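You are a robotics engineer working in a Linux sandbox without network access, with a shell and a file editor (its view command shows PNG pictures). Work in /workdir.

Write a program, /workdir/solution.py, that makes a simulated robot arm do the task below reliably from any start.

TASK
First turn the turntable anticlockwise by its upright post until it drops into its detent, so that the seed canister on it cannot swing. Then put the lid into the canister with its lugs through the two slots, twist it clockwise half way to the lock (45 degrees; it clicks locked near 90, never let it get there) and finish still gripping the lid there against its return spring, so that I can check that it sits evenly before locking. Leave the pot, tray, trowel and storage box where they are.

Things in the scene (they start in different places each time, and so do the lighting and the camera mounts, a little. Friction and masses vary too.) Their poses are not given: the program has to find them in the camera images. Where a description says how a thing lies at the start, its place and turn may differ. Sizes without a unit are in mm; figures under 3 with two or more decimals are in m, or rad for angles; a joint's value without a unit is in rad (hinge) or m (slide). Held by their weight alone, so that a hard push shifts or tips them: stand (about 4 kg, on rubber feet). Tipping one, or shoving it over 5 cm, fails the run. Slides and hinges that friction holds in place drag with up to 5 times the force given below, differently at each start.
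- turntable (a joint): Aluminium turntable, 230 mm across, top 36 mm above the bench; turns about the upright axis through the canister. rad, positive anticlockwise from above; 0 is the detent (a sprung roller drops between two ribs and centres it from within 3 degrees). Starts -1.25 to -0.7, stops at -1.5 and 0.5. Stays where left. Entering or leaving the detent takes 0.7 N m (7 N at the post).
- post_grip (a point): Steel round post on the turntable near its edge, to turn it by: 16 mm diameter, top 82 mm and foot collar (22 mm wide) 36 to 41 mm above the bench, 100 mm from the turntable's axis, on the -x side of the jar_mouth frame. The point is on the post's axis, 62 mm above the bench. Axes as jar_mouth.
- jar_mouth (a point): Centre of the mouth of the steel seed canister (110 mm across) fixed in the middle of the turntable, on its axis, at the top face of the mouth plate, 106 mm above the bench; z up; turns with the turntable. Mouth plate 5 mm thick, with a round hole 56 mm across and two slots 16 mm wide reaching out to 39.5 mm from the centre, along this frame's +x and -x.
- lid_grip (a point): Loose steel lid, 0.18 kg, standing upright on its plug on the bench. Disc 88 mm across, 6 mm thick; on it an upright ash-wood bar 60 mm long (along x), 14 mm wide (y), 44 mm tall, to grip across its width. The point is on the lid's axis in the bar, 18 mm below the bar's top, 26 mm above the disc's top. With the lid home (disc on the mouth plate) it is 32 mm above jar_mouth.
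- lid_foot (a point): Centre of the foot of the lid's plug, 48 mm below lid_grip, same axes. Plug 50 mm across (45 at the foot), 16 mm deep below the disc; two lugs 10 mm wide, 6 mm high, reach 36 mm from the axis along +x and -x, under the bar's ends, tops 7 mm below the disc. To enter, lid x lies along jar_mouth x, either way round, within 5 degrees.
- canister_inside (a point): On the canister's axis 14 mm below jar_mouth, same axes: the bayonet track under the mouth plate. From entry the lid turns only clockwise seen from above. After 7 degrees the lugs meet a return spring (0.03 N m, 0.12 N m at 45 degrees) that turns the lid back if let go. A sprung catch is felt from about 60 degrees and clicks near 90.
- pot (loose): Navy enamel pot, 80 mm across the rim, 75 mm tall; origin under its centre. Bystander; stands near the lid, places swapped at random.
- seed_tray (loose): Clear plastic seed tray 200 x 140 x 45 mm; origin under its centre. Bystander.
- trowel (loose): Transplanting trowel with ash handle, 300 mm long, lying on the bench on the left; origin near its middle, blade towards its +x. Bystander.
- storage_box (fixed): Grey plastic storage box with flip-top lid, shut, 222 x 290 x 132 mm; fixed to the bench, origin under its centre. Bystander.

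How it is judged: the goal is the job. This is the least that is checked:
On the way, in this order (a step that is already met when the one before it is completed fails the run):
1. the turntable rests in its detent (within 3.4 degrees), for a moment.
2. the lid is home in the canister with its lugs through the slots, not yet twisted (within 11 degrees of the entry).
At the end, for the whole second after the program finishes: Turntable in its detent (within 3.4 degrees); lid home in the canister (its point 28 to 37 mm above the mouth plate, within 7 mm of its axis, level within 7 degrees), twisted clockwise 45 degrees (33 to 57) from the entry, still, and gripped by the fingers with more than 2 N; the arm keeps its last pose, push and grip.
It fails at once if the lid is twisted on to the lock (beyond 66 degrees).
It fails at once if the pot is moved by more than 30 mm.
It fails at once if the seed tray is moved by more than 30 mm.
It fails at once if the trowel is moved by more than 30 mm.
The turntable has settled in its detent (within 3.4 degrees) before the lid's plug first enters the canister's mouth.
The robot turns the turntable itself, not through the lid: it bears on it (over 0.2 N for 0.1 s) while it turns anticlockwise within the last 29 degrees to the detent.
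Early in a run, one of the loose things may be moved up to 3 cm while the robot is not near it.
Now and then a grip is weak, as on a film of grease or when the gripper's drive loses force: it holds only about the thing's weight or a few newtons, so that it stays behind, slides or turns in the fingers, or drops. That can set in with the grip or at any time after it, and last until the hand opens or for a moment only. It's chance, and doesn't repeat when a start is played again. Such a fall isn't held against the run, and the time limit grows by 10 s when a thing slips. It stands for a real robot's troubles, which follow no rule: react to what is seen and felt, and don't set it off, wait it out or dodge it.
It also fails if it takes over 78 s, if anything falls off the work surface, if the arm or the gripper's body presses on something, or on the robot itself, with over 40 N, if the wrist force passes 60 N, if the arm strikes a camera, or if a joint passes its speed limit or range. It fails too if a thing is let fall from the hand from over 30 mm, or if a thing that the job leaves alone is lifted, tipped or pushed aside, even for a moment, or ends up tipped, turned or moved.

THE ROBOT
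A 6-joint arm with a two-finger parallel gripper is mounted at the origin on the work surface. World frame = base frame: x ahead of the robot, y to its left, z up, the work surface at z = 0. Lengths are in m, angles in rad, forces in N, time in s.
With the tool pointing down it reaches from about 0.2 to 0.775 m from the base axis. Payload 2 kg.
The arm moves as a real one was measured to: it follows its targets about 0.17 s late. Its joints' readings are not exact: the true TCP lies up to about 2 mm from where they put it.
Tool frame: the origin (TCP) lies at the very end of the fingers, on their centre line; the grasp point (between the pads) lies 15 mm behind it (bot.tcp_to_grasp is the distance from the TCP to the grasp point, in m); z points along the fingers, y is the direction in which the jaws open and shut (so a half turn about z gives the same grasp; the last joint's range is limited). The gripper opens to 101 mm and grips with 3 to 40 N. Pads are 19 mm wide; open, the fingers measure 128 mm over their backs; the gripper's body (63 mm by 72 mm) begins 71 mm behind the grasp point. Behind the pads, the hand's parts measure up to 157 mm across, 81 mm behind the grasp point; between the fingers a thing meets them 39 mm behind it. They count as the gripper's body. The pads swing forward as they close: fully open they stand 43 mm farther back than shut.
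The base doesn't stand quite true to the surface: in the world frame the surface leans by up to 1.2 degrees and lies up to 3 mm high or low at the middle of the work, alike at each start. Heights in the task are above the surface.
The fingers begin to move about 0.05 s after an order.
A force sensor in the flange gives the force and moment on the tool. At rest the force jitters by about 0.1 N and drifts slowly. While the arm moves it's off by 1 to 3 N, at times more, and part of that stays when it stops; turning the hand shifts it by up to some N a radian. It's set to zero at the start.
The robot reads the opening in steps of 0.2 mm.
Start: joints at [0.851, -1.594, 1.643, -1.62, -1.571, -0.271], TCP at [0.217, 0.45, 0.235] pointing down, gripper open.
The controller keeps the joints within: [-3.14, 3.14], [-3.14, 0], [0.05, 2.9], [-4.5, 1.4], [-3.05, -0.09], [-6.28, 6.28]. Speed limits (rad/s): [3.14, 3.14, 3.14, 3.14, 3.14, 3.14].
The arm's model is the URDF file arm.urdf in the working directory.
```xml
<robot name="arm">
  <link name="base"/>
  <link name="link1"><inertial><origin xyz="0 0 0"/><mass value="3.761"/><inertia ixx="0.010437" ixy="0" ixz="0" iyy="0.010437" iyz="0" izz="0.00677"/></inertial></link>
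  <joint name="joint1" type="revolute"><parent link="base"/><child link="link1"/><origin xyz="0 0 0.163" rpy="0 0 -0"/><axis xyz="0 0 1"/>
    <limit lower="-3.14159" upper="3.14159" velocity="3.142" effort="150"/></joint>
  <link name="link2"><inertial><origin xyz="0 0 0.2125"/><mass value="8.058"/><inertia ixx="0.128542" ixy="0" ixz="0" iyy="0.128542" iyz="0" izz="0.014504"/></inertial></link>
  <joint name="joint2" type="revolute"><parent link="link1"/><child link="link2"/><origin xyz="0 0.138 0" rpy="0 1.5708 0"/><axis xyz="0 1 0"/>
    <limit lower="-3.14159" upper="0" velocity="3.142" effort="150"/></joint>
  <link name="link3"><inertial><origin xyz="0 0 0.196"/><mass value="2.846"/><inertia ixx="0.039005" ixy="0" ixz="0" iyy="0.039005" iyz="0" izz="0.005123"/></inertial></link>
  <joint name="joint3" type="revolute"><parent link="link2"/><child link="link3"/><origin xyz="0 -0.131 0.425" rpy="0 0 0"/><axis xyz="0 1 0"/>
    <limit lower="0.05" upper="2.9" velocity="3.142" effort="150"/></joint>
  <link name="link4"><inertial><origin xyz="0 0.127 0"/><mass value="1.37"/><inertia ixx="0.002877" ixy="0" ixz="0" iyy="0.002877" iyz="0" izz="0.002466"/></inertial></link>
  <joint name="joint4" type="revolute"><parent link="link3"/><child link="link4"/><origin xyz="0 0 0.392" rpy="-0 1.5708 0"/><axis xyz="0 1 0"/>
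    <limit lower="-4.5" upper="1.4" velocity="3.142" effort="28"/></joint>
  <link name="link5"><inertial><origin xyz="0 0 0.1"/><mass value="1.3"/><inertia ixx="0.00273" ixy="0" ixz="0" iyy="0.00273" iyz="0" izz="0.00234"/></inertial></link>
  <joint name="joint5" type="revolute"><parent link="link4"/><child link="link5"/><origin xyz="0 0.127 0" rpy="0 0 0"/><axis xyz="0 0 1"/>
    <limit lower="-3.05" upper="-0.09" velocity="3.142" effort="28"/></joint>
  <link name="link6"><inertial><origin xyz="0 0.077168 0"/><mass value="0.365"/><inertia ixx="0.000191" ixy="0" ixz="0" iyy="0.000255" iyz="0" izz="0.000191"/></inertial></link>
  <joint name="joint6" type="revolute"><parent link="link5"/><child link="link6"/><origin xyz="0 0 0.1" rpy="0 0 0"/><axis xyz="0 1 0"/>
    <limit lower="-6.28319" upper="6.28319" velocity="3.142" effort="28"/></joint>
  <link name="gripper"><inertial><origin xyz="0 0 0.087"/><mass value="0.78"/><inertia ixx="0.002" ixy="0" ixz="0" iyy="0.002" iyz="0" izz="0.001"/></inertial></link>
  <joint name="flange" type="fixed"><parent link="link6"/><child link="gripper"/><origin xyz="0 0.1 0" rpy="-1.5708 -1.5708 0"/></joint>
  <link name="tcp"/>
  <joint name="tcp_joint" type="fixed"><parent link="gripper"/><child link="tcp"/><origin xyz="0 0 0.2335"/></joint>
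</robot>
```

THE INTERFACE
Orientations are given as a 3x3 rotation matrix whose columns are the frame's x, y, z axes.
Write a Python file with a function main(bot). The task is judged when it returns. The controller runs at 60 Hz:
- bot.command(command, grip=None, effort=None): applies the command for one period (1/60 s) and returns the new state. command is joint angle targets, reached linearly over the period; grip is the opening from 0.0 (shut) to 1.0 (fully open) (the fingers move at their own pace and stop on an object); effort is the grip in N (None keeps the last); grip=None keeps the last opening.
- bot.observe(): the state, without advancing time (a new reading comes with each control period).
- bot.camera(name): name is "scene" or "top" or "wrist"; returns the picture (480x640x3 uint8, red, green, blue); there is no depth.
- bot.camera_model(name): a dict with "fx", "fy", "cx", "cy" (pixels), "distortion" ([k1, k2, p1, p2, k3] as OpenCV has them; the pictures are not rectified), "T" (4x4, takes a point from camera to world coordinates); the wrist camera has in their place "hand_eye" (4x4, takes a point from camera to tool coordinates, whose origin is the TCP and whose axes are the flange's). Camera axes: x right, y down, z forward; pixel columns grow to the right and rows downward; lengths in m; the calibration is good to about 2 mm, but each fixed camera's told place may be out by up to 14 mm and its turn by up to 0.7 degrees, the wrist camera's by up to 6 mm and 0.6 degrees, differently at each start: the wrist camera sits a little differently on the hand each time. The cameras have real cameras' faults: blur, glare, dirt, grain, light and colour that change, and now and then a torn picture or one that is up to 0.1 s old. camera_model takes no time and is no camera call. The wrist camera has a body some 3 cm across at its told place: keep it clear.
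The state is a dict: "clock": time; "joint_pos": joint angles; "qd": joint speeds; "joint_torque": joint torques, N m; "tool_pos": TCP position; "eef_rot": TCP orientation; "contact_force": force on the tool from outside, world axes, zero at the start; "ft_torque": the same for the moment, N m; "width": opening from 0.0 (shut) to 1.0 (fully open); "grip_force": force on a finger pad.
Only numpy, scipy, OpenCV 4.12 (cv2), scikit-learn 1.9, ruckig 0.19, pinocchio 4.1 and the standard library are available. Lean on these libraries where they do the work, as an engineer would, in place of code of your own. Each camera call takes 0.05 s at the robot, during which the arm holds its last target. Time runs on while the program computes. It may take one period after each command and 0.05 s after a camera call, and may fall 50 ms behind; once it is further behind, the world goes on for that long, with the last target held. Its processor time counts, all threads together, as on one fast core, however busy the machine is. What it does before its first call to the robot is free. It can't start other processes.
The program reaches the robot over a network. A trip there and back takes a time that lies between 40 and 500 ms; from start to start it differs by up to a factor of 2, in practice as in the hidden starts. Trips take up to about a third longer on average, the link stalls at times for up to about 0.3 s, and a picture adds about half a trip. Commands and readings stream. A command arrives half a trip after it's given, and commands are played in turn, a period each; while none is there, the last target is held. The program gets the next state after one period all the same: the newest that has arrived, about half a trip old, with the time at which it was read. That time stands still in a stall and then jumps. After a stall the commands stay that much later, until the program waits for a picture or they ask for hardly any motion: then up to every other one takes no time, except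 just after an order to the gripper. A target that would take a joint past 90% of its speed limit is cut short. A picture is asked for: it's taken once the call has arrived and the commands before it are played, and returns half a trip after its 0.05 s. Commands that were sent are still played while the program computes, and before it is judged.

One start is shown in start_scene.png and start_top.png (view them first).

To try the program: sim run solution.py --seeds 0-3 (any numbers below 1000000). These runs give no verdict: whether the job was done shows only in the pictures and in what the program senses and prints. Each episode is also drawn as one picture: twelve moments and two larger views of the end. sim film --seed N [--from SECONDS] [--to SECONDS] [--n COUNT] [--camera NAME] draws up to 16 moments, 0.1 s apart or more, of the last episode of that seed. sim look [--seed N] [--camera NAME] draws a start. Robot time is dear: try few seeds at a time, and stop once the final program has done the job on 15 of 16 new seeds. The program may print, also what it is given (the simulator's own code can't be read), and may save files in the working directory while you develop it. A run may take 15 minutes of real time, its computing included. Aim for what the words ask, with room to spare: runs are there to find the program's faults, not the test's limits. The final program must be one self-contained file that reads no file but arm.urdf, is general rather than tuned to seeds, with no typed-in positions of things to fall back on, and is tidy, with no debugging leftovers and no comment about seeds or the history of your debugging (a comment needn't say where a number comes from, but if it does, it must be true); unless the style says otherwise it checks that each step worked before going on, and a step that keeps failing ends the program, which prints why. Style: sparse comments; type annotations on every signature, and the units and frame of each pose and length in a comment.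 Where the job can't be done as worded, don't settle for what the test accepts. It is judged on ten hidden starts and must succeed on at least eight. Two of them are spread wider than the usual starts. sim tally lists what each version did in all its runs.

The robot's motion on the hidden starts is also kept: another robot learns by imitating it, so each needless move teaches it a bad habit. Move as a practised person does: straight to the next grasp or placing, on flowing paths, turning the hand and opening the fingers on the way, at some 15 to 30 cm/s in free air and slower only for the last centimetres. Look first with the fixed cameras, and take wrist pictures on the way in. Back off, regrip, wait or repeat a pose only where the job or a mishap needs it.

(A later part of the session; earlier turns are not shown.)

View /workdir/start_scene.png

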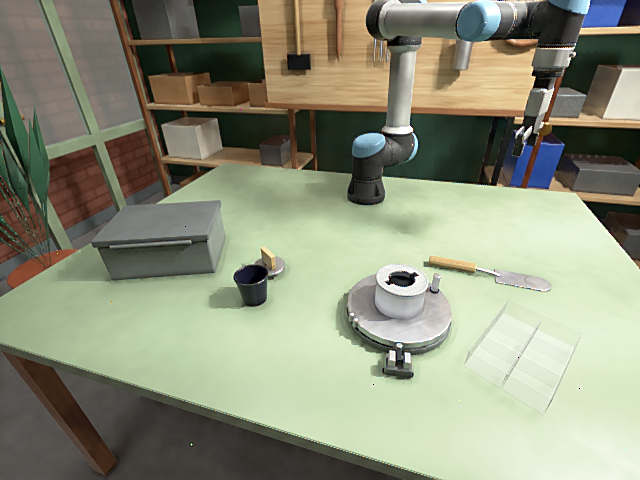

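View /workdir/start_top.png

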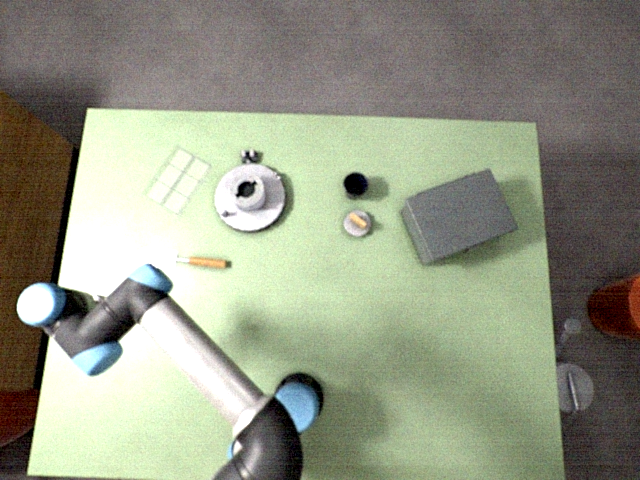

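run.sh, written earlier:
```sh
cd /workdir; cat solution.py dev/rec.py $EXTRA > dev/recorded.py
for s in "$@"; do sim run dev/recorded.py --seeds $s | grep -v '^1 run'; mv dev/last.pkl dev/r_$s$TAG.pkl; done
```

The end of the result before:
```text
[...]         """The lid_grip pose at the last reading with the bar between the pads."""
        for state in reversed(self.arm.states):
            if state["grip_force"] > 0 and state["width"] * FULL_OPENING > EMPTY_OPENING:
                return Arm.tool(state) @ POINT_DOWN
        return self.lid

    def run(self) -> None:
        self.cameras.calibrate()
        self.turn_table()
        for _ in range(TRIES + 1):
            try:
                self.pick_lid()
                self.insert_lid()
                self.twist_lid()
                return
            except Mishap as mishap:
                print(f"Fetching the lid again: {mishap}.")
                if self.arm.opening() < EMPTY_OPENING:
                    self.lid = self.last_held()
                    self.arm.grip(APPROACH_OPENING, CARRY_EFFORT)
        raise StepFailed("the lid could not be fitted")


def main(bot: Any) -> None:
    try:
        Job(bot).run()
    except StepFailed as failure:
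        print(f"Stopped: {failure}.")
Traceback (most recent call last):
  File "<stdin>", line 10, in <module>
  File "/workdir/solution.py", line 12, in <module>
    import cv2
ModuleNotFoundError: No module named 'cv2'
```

```bash
cd /workdir; mk(){ cat > dev/inj.py <<E

MODE='$1'
_cmd=_Rec.command;_S=dict(phase='',done=set(),on=None,n=0)
def _wrap(name):
    f=getattr(Job,name)
    def g(self,*a): _S['phase']=name;_S['n']=0;return f(self,*a)
    setattr(Job,name,g)
for _n in('swing_post','sight_mouth','twist_lid','pick_lid'):_wrap(_n)
def command(s,q,grip=None,effort=None):
    _S['n']+=1;p,n=_S['phase'],_S['n']
    if MODE=='weak':
        if p in('swing_post','twist_lid') and n==25 and p not in _S['done']: _S['done'].add(p);_S['on']=1;print('INJECT')
        if grip: _S['on']=None
        if _S['on']: effort=3
    else:
        t0={'stay':1,'drop':75,'late':150}[MODE]
        if p=='sight_mouth' and p not in _S['done']:
            if n==t0: grip=.165;print('INJECT')
            if n==t0+(42 if MODE=='stay' else 14): grip=0;_S['done'].add(p)
    return _cmd(s,q,grip,effort)
_Rec.command=command
E
EXTRA=dev/inj.py TAG=$1 bash dev/run.sh $2; }; declare -f mk > dev/mk.sh; mk weak 13; mk stay 14; mk drop 15
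```

```text
seed 13: ran (58.07 s, 1.34 s of it while the program computed)
  peaks (forces smoothed over 0.04 s; joint_speed as a share of its limit): {'wrist_N': 16.74, 'joint_speed': 0.6}
    [0.5]    hand [ 2.5  0.9 -3.5] yaw 0.2 tilt [ 0.2 -0.1] m 0.86
    [3.3]    jar [595.7  27.3 105.4] yaw -78.6 tilt [ 0.  -0.2] m 0.87
    [3.3]    detent -9.1 rough -16.5 c 0.64
    [3.3] The turntable stands at -69.5 degrees.
    [4.9]    post [609.6   8.1 105.3] yaw -78.6 tilt [ 0.  -0.2] m 0.75
    [6.7] INJECT
    [11.1]    jar [610.2   7.5 105.8] yaw -9.5 tilt [ 0.  -0.3] m 0.83
    [11.1]    detent -9.3 rough -9.1 c 0.39
    [11.1] The turntable stands at -0.2 degrees.
    [13.0]    lid [ 508.2 -169.7   44.1] yaw 64.0 tilt [0. 0.] m 0.88
    [17.5]    held [-0.6 -0.1 17.6] yaw -0.0 tilt [-0.2 -0. ] m 0.79
    [17.5]    held [-0.9 -0.1 17.3] yaw -0.0 tilt [-0.8 -0. ] m 0.78
    [17.6]    jar [608.4   7.9 105.2] yaw -9.5 tilt [-0.3  0.2] m 0.80
    [19.7] The lid is pressed down with 16.7 N, +0.5 mm from home.
    [20.1] INJECT
    [22.0]    held [ 0.  -0.1 17.3] yaw 0.0 tilt [ 0.5 -0. ] m 0.78
    [22.0]    held [ 0.2 -0.1 17.4] yaw 0.0 tilt [ 0.9 -0. ] m 0.79
    [22.1]    jar [608.2   8.4 106.2] yaw 49.3 tilt [-0.2 -0. ] m 0.60
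    [22.1]    jar [612.6   4.9 106.8] yaw 46.2 tilt [ 0.1 -0.1] m 0.33
    [22.1]    jar [608.5   8.7 106. ] yaw 49.2 tilt [-0.1  0.1] m 0.58
    [22.2] The twist did not hold: turning back.
    [25.8]    held [-0.4  0.1 19.3] yaw 0.0 tilt [ 0.2 -0. ] m 0.57
    [25.8]    held [-1.5 -0.8 14. ] yaw 0.0 tilt [1.3 0.1] m 0.67
    [25.9]    jar [608.8   7.9 104.5] yaw -9.0 tilt [-0.1  0.2] m 0.61
    [25.9]    jar [612.4  12.4 106.6] yaw -6.6 tilt [0.  0.1] m 0.47
    [25.9]    jar [609.5   7.3 104.7] yaw -9.4 tilt [ 0.2 -0. ] m 0.63
    [29.2] Fetching the lid again: the fingers missed the lid's bar.
    [30.6]    lid [599.5   1.7  48.8] yaw 24.5 tilt [0. 0.] m 0.45
    [30.8]    lid [607.5   5.7 136.6] yaw 20.5 tilt [8.5 6.7] m 0.53
    [30.8]    lid [605.1  -6.   81.5] yaw 14.5 tilt [34. 12.] m 0.40
    [30.8]    lid [605.5  -2.2  99. ] yaw 18.6 tilt [24.3  9.7] m 0.50
    [30.8]    lid [602.7 -14.   50.6] yaw 16.5 tilt [36.3 20.1] m 0.40
    [30.8]    lid [608.    6.2 133.3] yaw 23.0 tilt [0.  0.8] m 0.89
    [30.8]    lid [605.5  -5.3  83.1] yaw 14.4 tilt [35.  11.7] m 0.42
    [30.8]    lid [604.1  -3.7 103.2] yaw 20.6 tilt [13.7 11.2] m 0.56
    [30.9]    lid [606.1 -10.6  63.3] yaw 10.8 tilt [38.7 14.1] m 0.35
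    [34.0]    held [-0.9  0.3 20.9] yaw -0.0 tilt [-0.1  0. ] m 0.78
    [34.0]    held [-1.6 -0.1 19.2] yaw -0.0 tilt [-0.4  0. ] m 0.81
    [34.1]    jar [608.5   8.  105.1] yaw 19.2 tilt [-0.4  0.3] m 0.91
    [39.1]    jar [610.3   7.7 105.9] yaw 19.2 tilt [ 0.1 -0.2] m 0.80
    [39.2]    detent -8.9 rough -9.3 c 0.60
    [39.2] The turntable stands at +28.2 degrees.
    [41.5]    post [609.    8.8 105.9] yaw 19.2 tilt [ 0.1 -0.2] m 0.66
    [46.4]    jar [610.2   7.6 106.1] yaw -9.5 tilt [ 0.  -0.2] m 0.85
    [46.4]    detent -9.1 rough -8.9 c 0.40
    [46.4] The turntable stands at -0.3 degrees.
    [46.4] Fetching the lid again: the turntable was out of its detent.
    [48.4]    lid [ 523.2 -157.2   46.8] yaw -9.8 tilt [0.1 0. ] m 0.75
    [52.3]    held [-0.8 -0.  15.3] yaw 0.0 tilt [0.1 0. ] m 0.78
    [52.3]    held [-1.3 -0.2 14.6] yaw 0.0 tilt [0.2 0.1] m 0.82
    [52.4]    jar [609.2   7.9 106.6] yaw -9.5 tilt [ 0.1 -0.2] m 0.80
    [54.4] The lid is pressed down with 8.1 N, -0.3 mm from home.
    [56.5]    held [-0.8 -0.3 15.8] yaw -0.0 tilt [0.7 0.1] m 0.72
    [56.5]    held [-1.2 -0.4 14.6] yaw -0.0 tilt [0.5 0.1] m 0.78
    [56.6]    jar [610.   8. 106.] yaw -9.3 tilt [ 0.  -0.1] m 0.83
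    [56.7] Done: holding the lid twisted 45.2 degrees, +0.3 mm from home, with 26 N; turntable at -0.2 degrees.
seed 13 drawn, picture: /workdir/pics/film_47_13.png
seed 14: ran (23.82 s, 0.33 s of it while the program computed)
  peaks (forces smoothed over 0.04 s; joint_speed as a share of its limit): {'wrist_N': 10.31, 'joint_speed': 0.39}
    [0.4]    hand [-0.8  3.1 -1. ] yaw -0.1 tilt [ 0.7 -0.2] m 0.94
    [2.6]    jar [501.6 165.7 106.8] yaw -37.3 tilt [0.5 0.3] m 0.87
    [2.6]    detent 14.6 rough 10.5 c 0.62
    [2.6] The turntable stands at -51.9 degrees.
    [4.2]    post [502.2 167.2 106.8] yaw -37.3 tilt [0.5 0.3] m 0.67
    [10.2]    lid [ 695.1 -111.5   46.7] yaw -49.9 tilt [0.1 0.5] m 0.71
    [11.6] INJECT
    [12.7] Fetching the lid again: the lid slipped from the fingers.
    [14.1]    lid [ 694.2 -112.6   46.6] yaw -50.5 tilt [0.3 0.3] m 0.70
    [18.0]    held [ 0.1  1.1 13.4] yaw -0.0 tilt [-0.3  0.1] m 0.67
    [18.0]    held [ 1.5  0.5 16.7] yaw -0.0 tilt [ 0.1 -0.1] m 0.76
    [18.1]    jar [488.7 172.2 105.8] yaw 14.1 tilt [-0.4  0.6] m 0.71
    [20.2] The lid is pressed down with 5.4 N, -0.7 mm from home.
    [22.3]    held [-0.3  0.2 13.8] yaw -0.0 tilt [ 0.7 -0.1] m 0.93
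    [22.3]    held [-0.3  0.2 13.9] yaw -0.0 tilt [ 0.9 -0.1] m 0.91
    [22.4]    jar [488.2 169.8 106. ] yaw 13.1 tilt [ 0.2 -0.2] m 0.76
    [22.5] Done: holding the lid twisted 43.9 degrees, -0.1 mm from home, with 26 N; turntable at -1.5 degrees.
seed 14 drawn, picture: /workdir/pics/film_48_14.png
seed 15: ran (25.0 s, 0.33 s of it while the program computed)
  peaks (forces smoothed over 0.04 s; joint_speed as a share of its limit): {'wrist_N': 16.62, 'joint_speed': 0.57}
    [0.4]    hand [-7.5 -0.5 -4.3] yaw -0.0 tilt [0.6 0.1] m 0.93
    [3.0]    jar [516.   58.1 106.1] yaw -72.3 tilt [0.7 0. ] m 0.87
    [3.0]    detent -18.1 rough -25.5 c 0.68
    [3.0] The turntable stands at -54.2 degrees.
    [4.5]    post [517.3  59.8 106. ] yaw -72.3 tilt [0.7 0. ] m 0.67
    [10.3]    lid [ 377.9 -271.2   44.7] yaw 50.7 tilt [ 0.1 -0.1] m 0.91
    [13.2] INJECT
    [13.9] Fetching the lid again: the lid slipped from the fingers.
    [15.5]    lid [ 484.3 -170.1   47.5] yaw -21.6 tilt [-0.  -0.2] m 0.86
    [19.3]    held [ 0.3  0.6 13.7] yaw -0.0 tilt [0.5 0. ] m 0.70
    [19.3]    held [ 0.5  0.5 13.9] yaw -0.0 tilt [0.8 0. ] m 0.71
    [19.4]    jar [518.7  59.  105.6] yaw -18.6 tilt [-0.3  0.6] m 0.72
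    [21.4] The lid is pressed down with 17.5 N, +0.2 mm from home.
    [23.5]    held [ 0.1  0.  13. ] yaw -0.0 tilt [ 0.9 -0.1] m 0.86
    [23.5]    held [ 0.2  0.  13.1] yaw -0.0 tilt [ 1.2 -0.1] m 0.86
    [23.5]    jar [516.8  57.6 105.4] yaw -19.1 tilt [ 0.1 -0.2] m 0.73
    [23.6] Done: holding the lid twisted 44.4 degrees, -0.3 mm from home, with 26 N; turntable at -1.0 degrees.
seed 15 drawn, picture: /workdir/pics/film_49_15.png
```

```bash
cd /workdir; python3 dev/trace.py 13weak 19.7 29.5 14; python3 - <<'E'
import sys;sys.path.insert(0,'dev')
from off import *
b=Fake('13weak');show([w[1][:400] for w in b.W[5:11]])
E
```

View /workdir/dev/w.png

```text
19.73 [609.4   7.8 120.1] -9.5 F [-0.4  4.2 16.1] Mz -0.135 w 13.8 g 13.8 (0.0, 30.0)
19.77 [609.4   7.8 120.2] -9.5 F [ 1.1  3.6 14.4] Mz -0.133 w 13.4 g 24.6 
20.00 [609.4   7.8 120.3] -9.6 F [ 2.7  3.6 10.0] Mz -0.035 w 13.4 g 24.8 
20.23 [609.0   7.9 120.3] -13.5 F [2.4 3.8 2.6] Mz -0.091 w 13.9 g 3.1 
20.47 [608.9   7.9 120.2] -21.9 F [3.6 5.6 1.5] Mz -0.077 w 13.9 g 3.7 
20.70 [608.9   7.9 120.3] -31.1 F [2.9 6.4 0.6] Mz -0.067 w 13.9 g 4.7 
20.93 [608.8   8.0 120.2] -40.3 F [1.2 8.4 0.8] Mz -0.073 w 14.3 g 4.9 
21.17 [608.8   7.9 120.2] -49.2 F [0.7 7.8 0.4] Mz -0.067 w 15.5 g 5.0 
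21.40 [608.8   7.9 120.2] -53.8 F [0.9 8.5 0.7] Mz -0.074 w 16.2 g 5.0 
21.51 [608.8   7.9 120.2] -54.3 F [1.2 9.0 0.4] Mz -0.091 w 16.2 g 5.0 
22.32 [608.8   7.9 120.2] -54.5 F [1.3 9.0 0.5] Mz -0.079 w 16.2 g 5.0 
22.55 [608.8   7.9 120.2] -54.1 F [0.8 8.6 0.2] Mz -0.106 w 16.2 g 4.0 
22.77 [608.8   7.9 120.2] -49.4 F [1.3 8.9 0.5] Mz -0.116 w 16.2 g 3.4 
23.01 [608.8   7.9 120.2] -40.6 F [2.1 7.5 0.0] Mz -0.121 w 16.0 g 2.7 
23.25 [608.9   8.0 120.2] -31.9 F [2.2 6.7 0.2] Mz -0.113 w 14.3 g 2.6 
23.48 [608.9   8.0 120.2] -27.3 F [2.7 6.6 0.6] Mz -0.123 w 13.9 g 2.6 
23.71 [608.8   8.0 120.2] -18.7 F [3.6 5.0 0.5] Mz -0.121 w 13.9 g 2.6 
23.95 [608.8   7.9 120.2] -9.2 F [2.1 3.7 0.2] Mz -0.123 w 13.9 g 2.7 
24.18 [608.8   8.1 120.1] -1.0 F [ 2.5  3.2 -0.1] Mz -0.179 w 14.8 g 4.9 
24.41 [608.7   8.1 120.1] 7.8 F [2.6 2.7 0.0] Mz -0.194 w 18.0 g 5.2 
24.65 [608.7   8.1 120.1] 17.4 F [ 3.6  1.7 -0.1] Mz -0.208 w 22.0 g 5.7 
24.88 [608.7   8.2 120.1] 26.7 F [ 2.2  0.7 -0.7] Mz -0.242 w 27.0 g 6.4 
25.11 [608.6   8.2 120.0] 35.7 F [ 2.0  0.2 -1.4] Mz -0.297 w 33.1 g 7.6 
25.34 [608.6   8.2 120.1] 44.6 F [ 1.3  0.2 -1.0] Mz -0.444 w 41.5 g 9.7 
25.57 [608.5   8.2 120.0] 48.7 F [ 1.2 -0.7 -1.6] Mz -0.562 w 46.7 g 11.3 
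25.97 [608.5   8.2 120.0] 49.3 F [ 1.3 -0.5 -1.0] Mz -0.604 w 47.4 g 11.7 (0.36, 30.0)
26.11 [608.8   8.2 120.4] 49.3 F [ 1.5 -0.1  0.4] Mz -0.001 w 35.6 g 0.0 
26.34 [608.6   8.4 120.6] 49.3 F [1.2 0.0 0.5] Mz -0.002 w 35.9 g 0.0 
26.48 [608.8   8.5 121.5] 49.3 F [1.7 0.3 0.3] Mz -0.013 w 35.9 g 0.0 (0.0, 30.0)
26.57 [608.8   8.7 122.0] 49.3 F [1.5 0.4 0.1] Mz -0.011 w 35.6 g 0.0 
26.81 [609.4   8.4 122.8] 49.2 F [ 1.9 -1.7  3.5] Mz -0.335 w 22.5 g 20.5 
27.04 [609.3   8.4 122.7] 49.2 F [ 1.8 -2.0  3.5] Mz -0.330 w 22.5 g 20.5 
27.27 [609.4   8.4 122.8] 49.2 F [ 1.9 -1.9  3.5] Mz -0.328 w 22.5 g 20.5 
27.51 [609.4   8.4 122.8] 49.2 F [ 2.2 -2.1  3.7] Mz -0.327 w 22.5 g 20.5 
27.74 [609.4   8.4 122.8] 49.2 F [ 2.1 -1.7  3.5] Mz -0.336 w 22.5 g 20.5 
27.97 [609.4   8.4 122.8] 49.2 F [ 2.3 -1.8  3.8] Mz -0.334 w 22.5 g 20.5 
28.21 [609.4   8.4 122.8] 49.2 F [ 2.0 -1.6  3.8] Mz -0.336 w 22.5 g 20.5 
28.44 [609.4   8.4 122.8] 49.2 F [ 1.7 -1.8  3.9] Mz -0.330 w 22.5 g 20.5 
28.68 [609.4   8.4 122.8] 49.2 F [ 2.3 -2.1  3.7] Mz -0.344 w 22.5 g 20.5 
28.90 [609.4   8.4 122.8] 49.2 F [ 2.0 -1.7  3.8] Mz -0.335 w 22.5 g 20.5 
29.08 [609.4   8.5 122.8] 49.2 F [ 2.3 -1.8  4.0] Mz -0.332 w 22.5 g 20.5 (0.36, 30.0)
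29.13 [609.4   8.4 122.8] 49.2 F [ 2.0 -1.9  3.9] Mz -0.337 w 22.5 g 20.5 
29.38 [608.8   8.7 122.3] 49.3 F [ 1.7  0.2 -0.2] Mz -0.005 w 35.9 g 0.0
```

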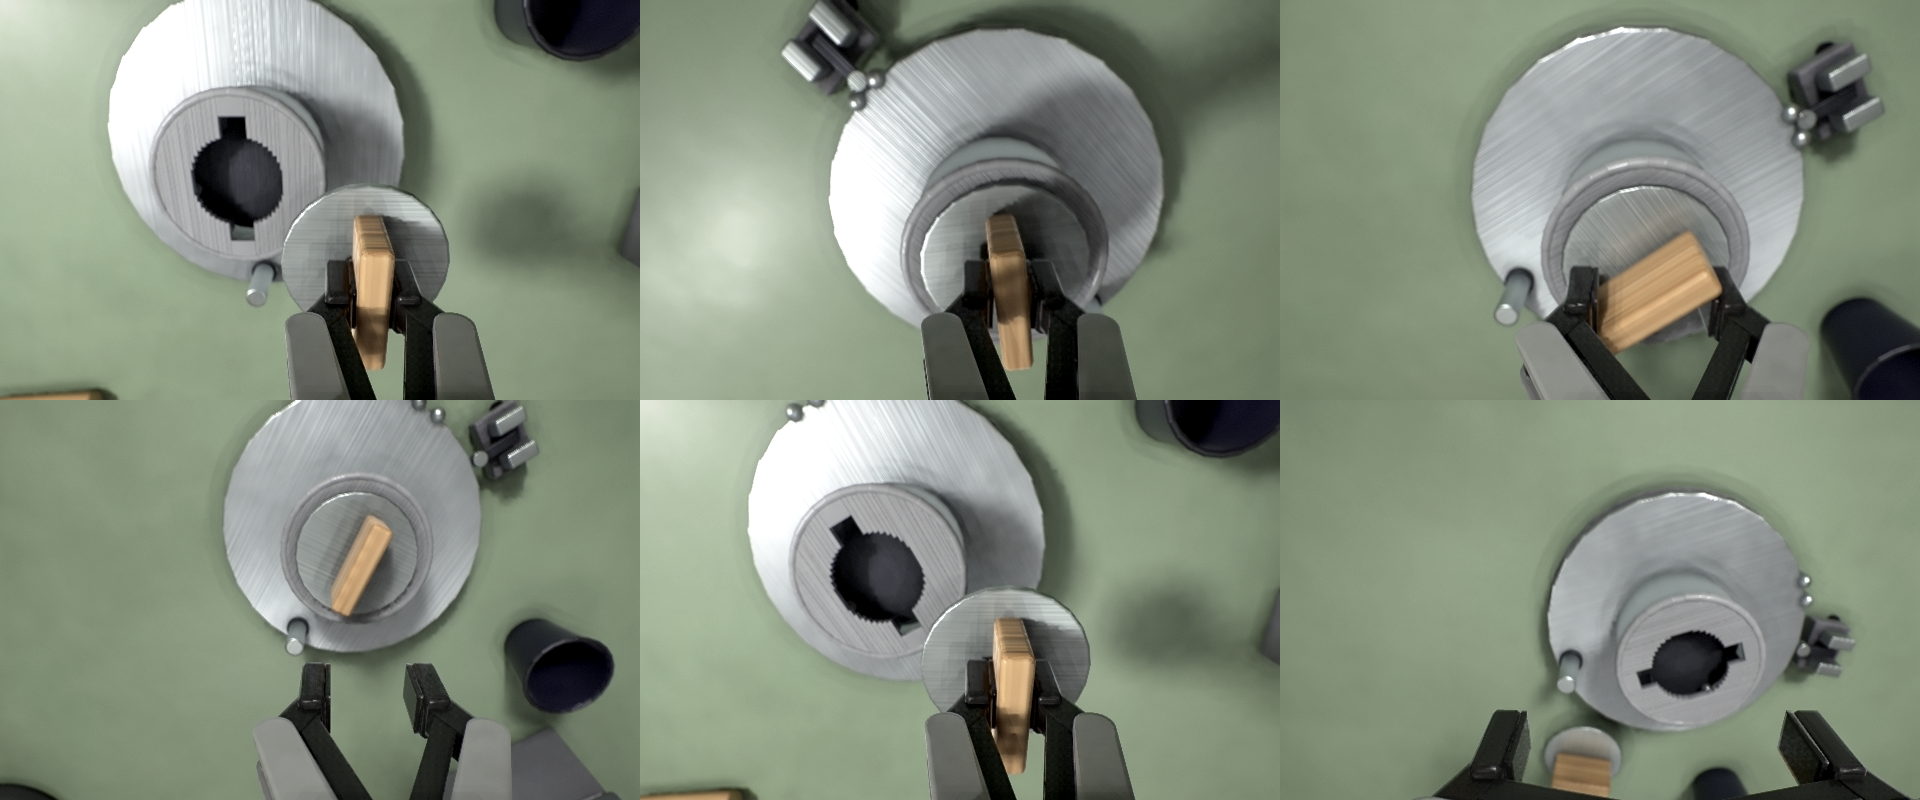

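```bash
cd /workdir; python3 - <<'E'
import sys;sys.path.insert(0,'dev')
from ed import Ed
e=Ed()
e.cut("    def lid_and_jar(","\n\n# ----",'''    def held_lid(self) -> tuple[View, Array, float]:
        """A wrist view past the hand and the lid in it, the lid_grip pose and its match."""
        view = self.wrist()
        if self.arm.opening() < EMPTY_OPENING:
            raise Mishap("the lid slipped from the fingers")
        centred = self.tool(view) @ pose((0, 0, -self.bot.tcp_to_grasp)) @ POINT_DOWN
        lid, match = fit_held_lid(view, centred)
        disc = arc(DISC_RADIUS + 0.004, (0, 0, -DISC_DEPTH - 0.002), 24)[0]
        view.hide(place(lid, np.vstack([disc, BAR_TOP[0]])))
        return self.without_hand(view), lid, match
''')
e.rep('''            lid, lid_match, jar, jar_match = self.cameras.lid_and_jar(self.jar)
            if min(lid_match, jar_match) > GOOD_MATCH:''','''            view, lid, lid_match = self.cameras.held_lid()
            jar, jar_match = fit_jar(view, axis, self.detent)
            if min(lid_match + 0.05, jar_match) > GOOD_MATCH:''')
e.rep("if min(lid_match + 0.05, jar_match) > GOOD_MATCH:","if lid_match > FAIR_MATCH and jar_match > GOOD_MATCH:")
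e.rep("GOOD_MATCH = 0.52","GOOD_MATCH, FAIR_MATCH = 0.52, 0.45  # shares of a model's edge points")
e.rep("Arm.tool(arm.states[-1]) @ POINT_DOWN) @ lid","self.cameras.tool(view) @ POINT_DOWN) @ lid")
e.cut("        for _ in range(TRIES):\n            self.lid, lid_match","    def insert_lid",'''        for _ in range(2):
            _, lid, match = self.cameras.held_lid()
            seat = np.linalg.inv(self.jar) @ lid
            # A lid whose lugs or plug have caught on the plate stands 13 mm or more too high.
            if (match > FAIR_MATCH and abs(seat[2, 3] - HOME_HEIGHT) < 0.0065
                    and np.hypot(*seat[:2, 3]) < 0.006 and seat[2, 2] > np.cos(0.09)):
                self.lid = lid
                return True
        return False

    def regrip(self) -> None:
        """Let go of the seated lid and grip it afresh."""
        arm = self.arm
        arm.release()
        self.lid[2, 3] = self.jar[2, 3] + HOME_HEIGHT
        arm.move((self.at_lid(), SLOW))
        if not arm.close_on(BAR_WIDTH, CARRY_EFFORT):
            raise Mishap("the fingers missed the lid's bar")

''')
e.cut("    def twist_lid","    def last_held",'''    def turn_lid(self, twist: float) -> float:
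        """Turn the seated lid to a clockwise angle from the entry; gives the peak moment, N m."""
        arm, axis = self.arm, self.jar[:3, 3]
        ahead, left, _ = (arm.target[:3] - axis) @ upright(UP, arm.target[3])[:3, :3]
        height = arm.height()  # aiming where the hand has got to eases the push on the lid
        goal = nearest(heading(self.jar) - twist, arm.target[3], np.pi)
        first, rest = len(arm.states), arm.recent("ft_torque")[2]
        arm.swing(lambda yaw: hand_at(axis, height, yaw, ahead, left), (goal, LID_TURN))
        return max(abs(state["ft_torque"][2] - rest) for state in arm.states[first:])

    def twist_lid(self) -> None:
        """Twist the seated lid half way to the lock and keep it there."""
        arm = self.arm
        for tries_left in reversed(range(TRIES)):
            arm.grip(0, TWIST_EFFORT)
            snagged = self.turn_lid(TWIST) > SNAG_MOMENT
            if not snagged and self.lid_is_home() and arm.gripping(BAR_WIDTH):
                twist = nearest(heading(self.jar) - heading(self.lid), TWIST, np.pi)
                print(f"Done: holding the lid twisted {np.degrees(twist):.1f} degrees "
                      f"with a grip of {arm.recent('grip_force'):.0f} N.")
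                return
            if tries_left:
                print("The twist did not work: turning back.")
                self.turn_lid(0)
                if not snagged and self.lid_is_home():
                    self.regrip()
                else:
                    arm.grip(0, CARRY_EFFORT)
                    arm.hold(0.3)
                    self.insert_lid()
        raise StepFailed("the lid does not stay twisted in the fingers")

''')
e.rep("TWIST, DETENT_TOL","SNAG_MOMENT = 0.55  # N m; more may drag the turntable out of its detent\nTWIST, DETENT_TOL")
e.rep('''        firm = arm.gripping(POST_WIDTH)
        arm.release()
        return firm and felt''','''        arm.release()
        return felt''')
e.rep('''        return abs(self.opening() - width) < 0.002 and self.recent("grip_force") > 0.55 * self.effort''','''        weakest = min(state["grip_force"] for state in self.states[-3:])
        return abs(self.opening() - width) < 0.002 and weakest > 0.55 * self.effort''')
e.save()
E
. dev/mk.sh; mk weak 16 | grep -vE "  (hand|held|post|detent) "; mk late 17| grep -vE "  (hand|held|post|detent) "; mk late 18| grep -vE "  (hand|post|detent) "
```

```text
seed 16: ran (29.07 s, 0.46 s of it while the program computed)
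  peaks (forces smoothed over 0.04 s; joint_speed as a share of its limit): {'wrist_N': 12.26, 'joint_speed': 0.48}
    [3.1]    jar [667.2 206.7 107.1] yaw -57.8 tilt [-0.1  0. ] m 0.91
    [3.1] The turntable stands at -52.5 degrees.
    [6.0] INJECT
    [10.1]    jar [666.6 206.9 107.4] yaw -7.2 tilt [-0.1  0. ] m 0.85
    [10.1] The turntable stands at -0.7 degrees.
    [12.8]    lid [ 557.6 -113.9   45.1] yaw -81.2 tilt [0.3 0.3] m 0.91
    [17.6]    jar [666.2 208.7 107.1] yaw -6.1 tilt [-0.6  0.1] m 0.78
    [20.3] The lid is pressed down with 12.7 N, -1.1 mm from home.
    [20.7] INJECT
    [22.4] The twist did not work: turning back.
    [27.6] Done: holding the lid twisted 45.0 degrees with a grip of 27 N.
seed 16 drawn, picture: /workdir/pics/film_50_16.png
seed 17: ran (30.0 s, 0.37 s of it while the program computed)
  peaks (forces smoothed over 0.04 s; joint_speed as a share of its limit): {'wrist_N': 37.12, 'joint_speed': 0.61}
    [2.7]    jar [520.1 110.  105.1] yaw -70.0 tilt [-0.3 -0. ] m 0.77
    [2.8] The turntable stands at -64.8 degrees.
    [10.7]    lid [ 574.9 -132.3   48. ] yaw 55.0 tilt [-0.1  0.2] m 0.78
    [14.4]    jar [534.7 127.4 106.4] yaw -5.3 tilt [-0.1  0.1] m 0.83
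    [14.8] INJECT
    [15.9] The lid is pressed down with 35.0 N, +24.6 mm from home.
    [18.4]    jar [535.6 127.5 106. ] yaw -5.2 tilt [-0.1 -0. ] m 0.80
    [20.5] The lid is pressed down with 12.6 N, +0.5 mm from home.
    [23.1] The twist did not work: turning back.
    [28.6] Done: holding the lid twisted 45.0 degrees with a grip of 27 N.
seed 17 drawn, picture: /workdir/pics/film_51_17.png
seed 18: ran (21.63 s, 0.62 s of it while the program computed)
  peaks (forces smoothed over 0.04 s; joint_speed as a share of its limit): {'wrist_N': 43.88, 'joint_speed': 0.43}
    [3.4]    jar [666.3  79.6 106.3] yaw -58.1 tilt [0.3 0.1] m 0.82
    [3.4] The turntable stands at -41.6 degrees.
    [10.4]    lid [ 588.8 -155.4   47.6] yaw -33.0 tilt [-0.   0.3] m 0.82
    [14.0]    held [-0.2  0.  13.5] yaw -0.0 tilt [ 0.7 -0. ] m 0.77
    [14.0]    held [-0.2 -0.  13.6] yaw -0.0 tilt [ 0.8 -0. ] m 0.76
    [14.1]    jar [666.9  80.8 106.3] yaw -17.1 tilt [-0.1  0.5] m 0.78
    [14.6] INJECT
    [15.5] The lid is pressed down with 45.6 N, +29.2 mm from home.
    [16.0]    held [-0.  -1.3 -5.7] yaw 0.0 tilt [ 0.1 -0. ] m 0.37
    [16.0]    held [ 4.8 -0.2  0.5] yaw 0.0 tilt [-1.2  0. ] m 0.36
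    [16.5]    held [ 0.1 -1.5 -5.9] yaw 0.0 tilt [ 0.3 -0. ] m 0.38
    [16.5]    held [ 4.5 -0.9  0.2] yaw 0.0 tilt [-1.4 -0. ] m 0.31
    [17.8]    held [ 0.2  0.9 20.9] yaw 0.0 tilt [-1.3  0. ] m 0.31
    [17.8]    held [-4.3  0.3 16. ] yaw -0.0 tilt [ 1.4 -0. ] m 0.33
    [17.9]    jar [667.2  81.2 106.6] yaw -17.0 tilt [-0.2  0.4] m 0.80
    [19.0]    held [-0.4 -0.4  8. ] yaw 0.0 tilt [0.2 0. ] m 0.36
    [19.0]    held [-8.5 -0.7  4.5] yaw 0.0 tilt [2.1 0. ] m 0.37
    [19.1]    jar [667.1  81.1 106.2] yaw -17.3 tilt [-0.2  0.3] m 0.83
    [20.2]    held [-0.3 -0.5  8.3] yaw 0.0 tilt [-0.4  0.1] m 0.34
    [20.2]    held [-13.4  -1.2  -5.8] yaw 0.0 tilt [0.2 0. ] m 0.36
    [20.3]    jar [667.2  81.3 106. ] yaw -16.9 tilt [-0.1  0.4] m 0.81
    [20.3] Stopped: cannot make out the canister's mouth.
seed 18 drawn, picture: /workdir/pics/film_52_18.png
```

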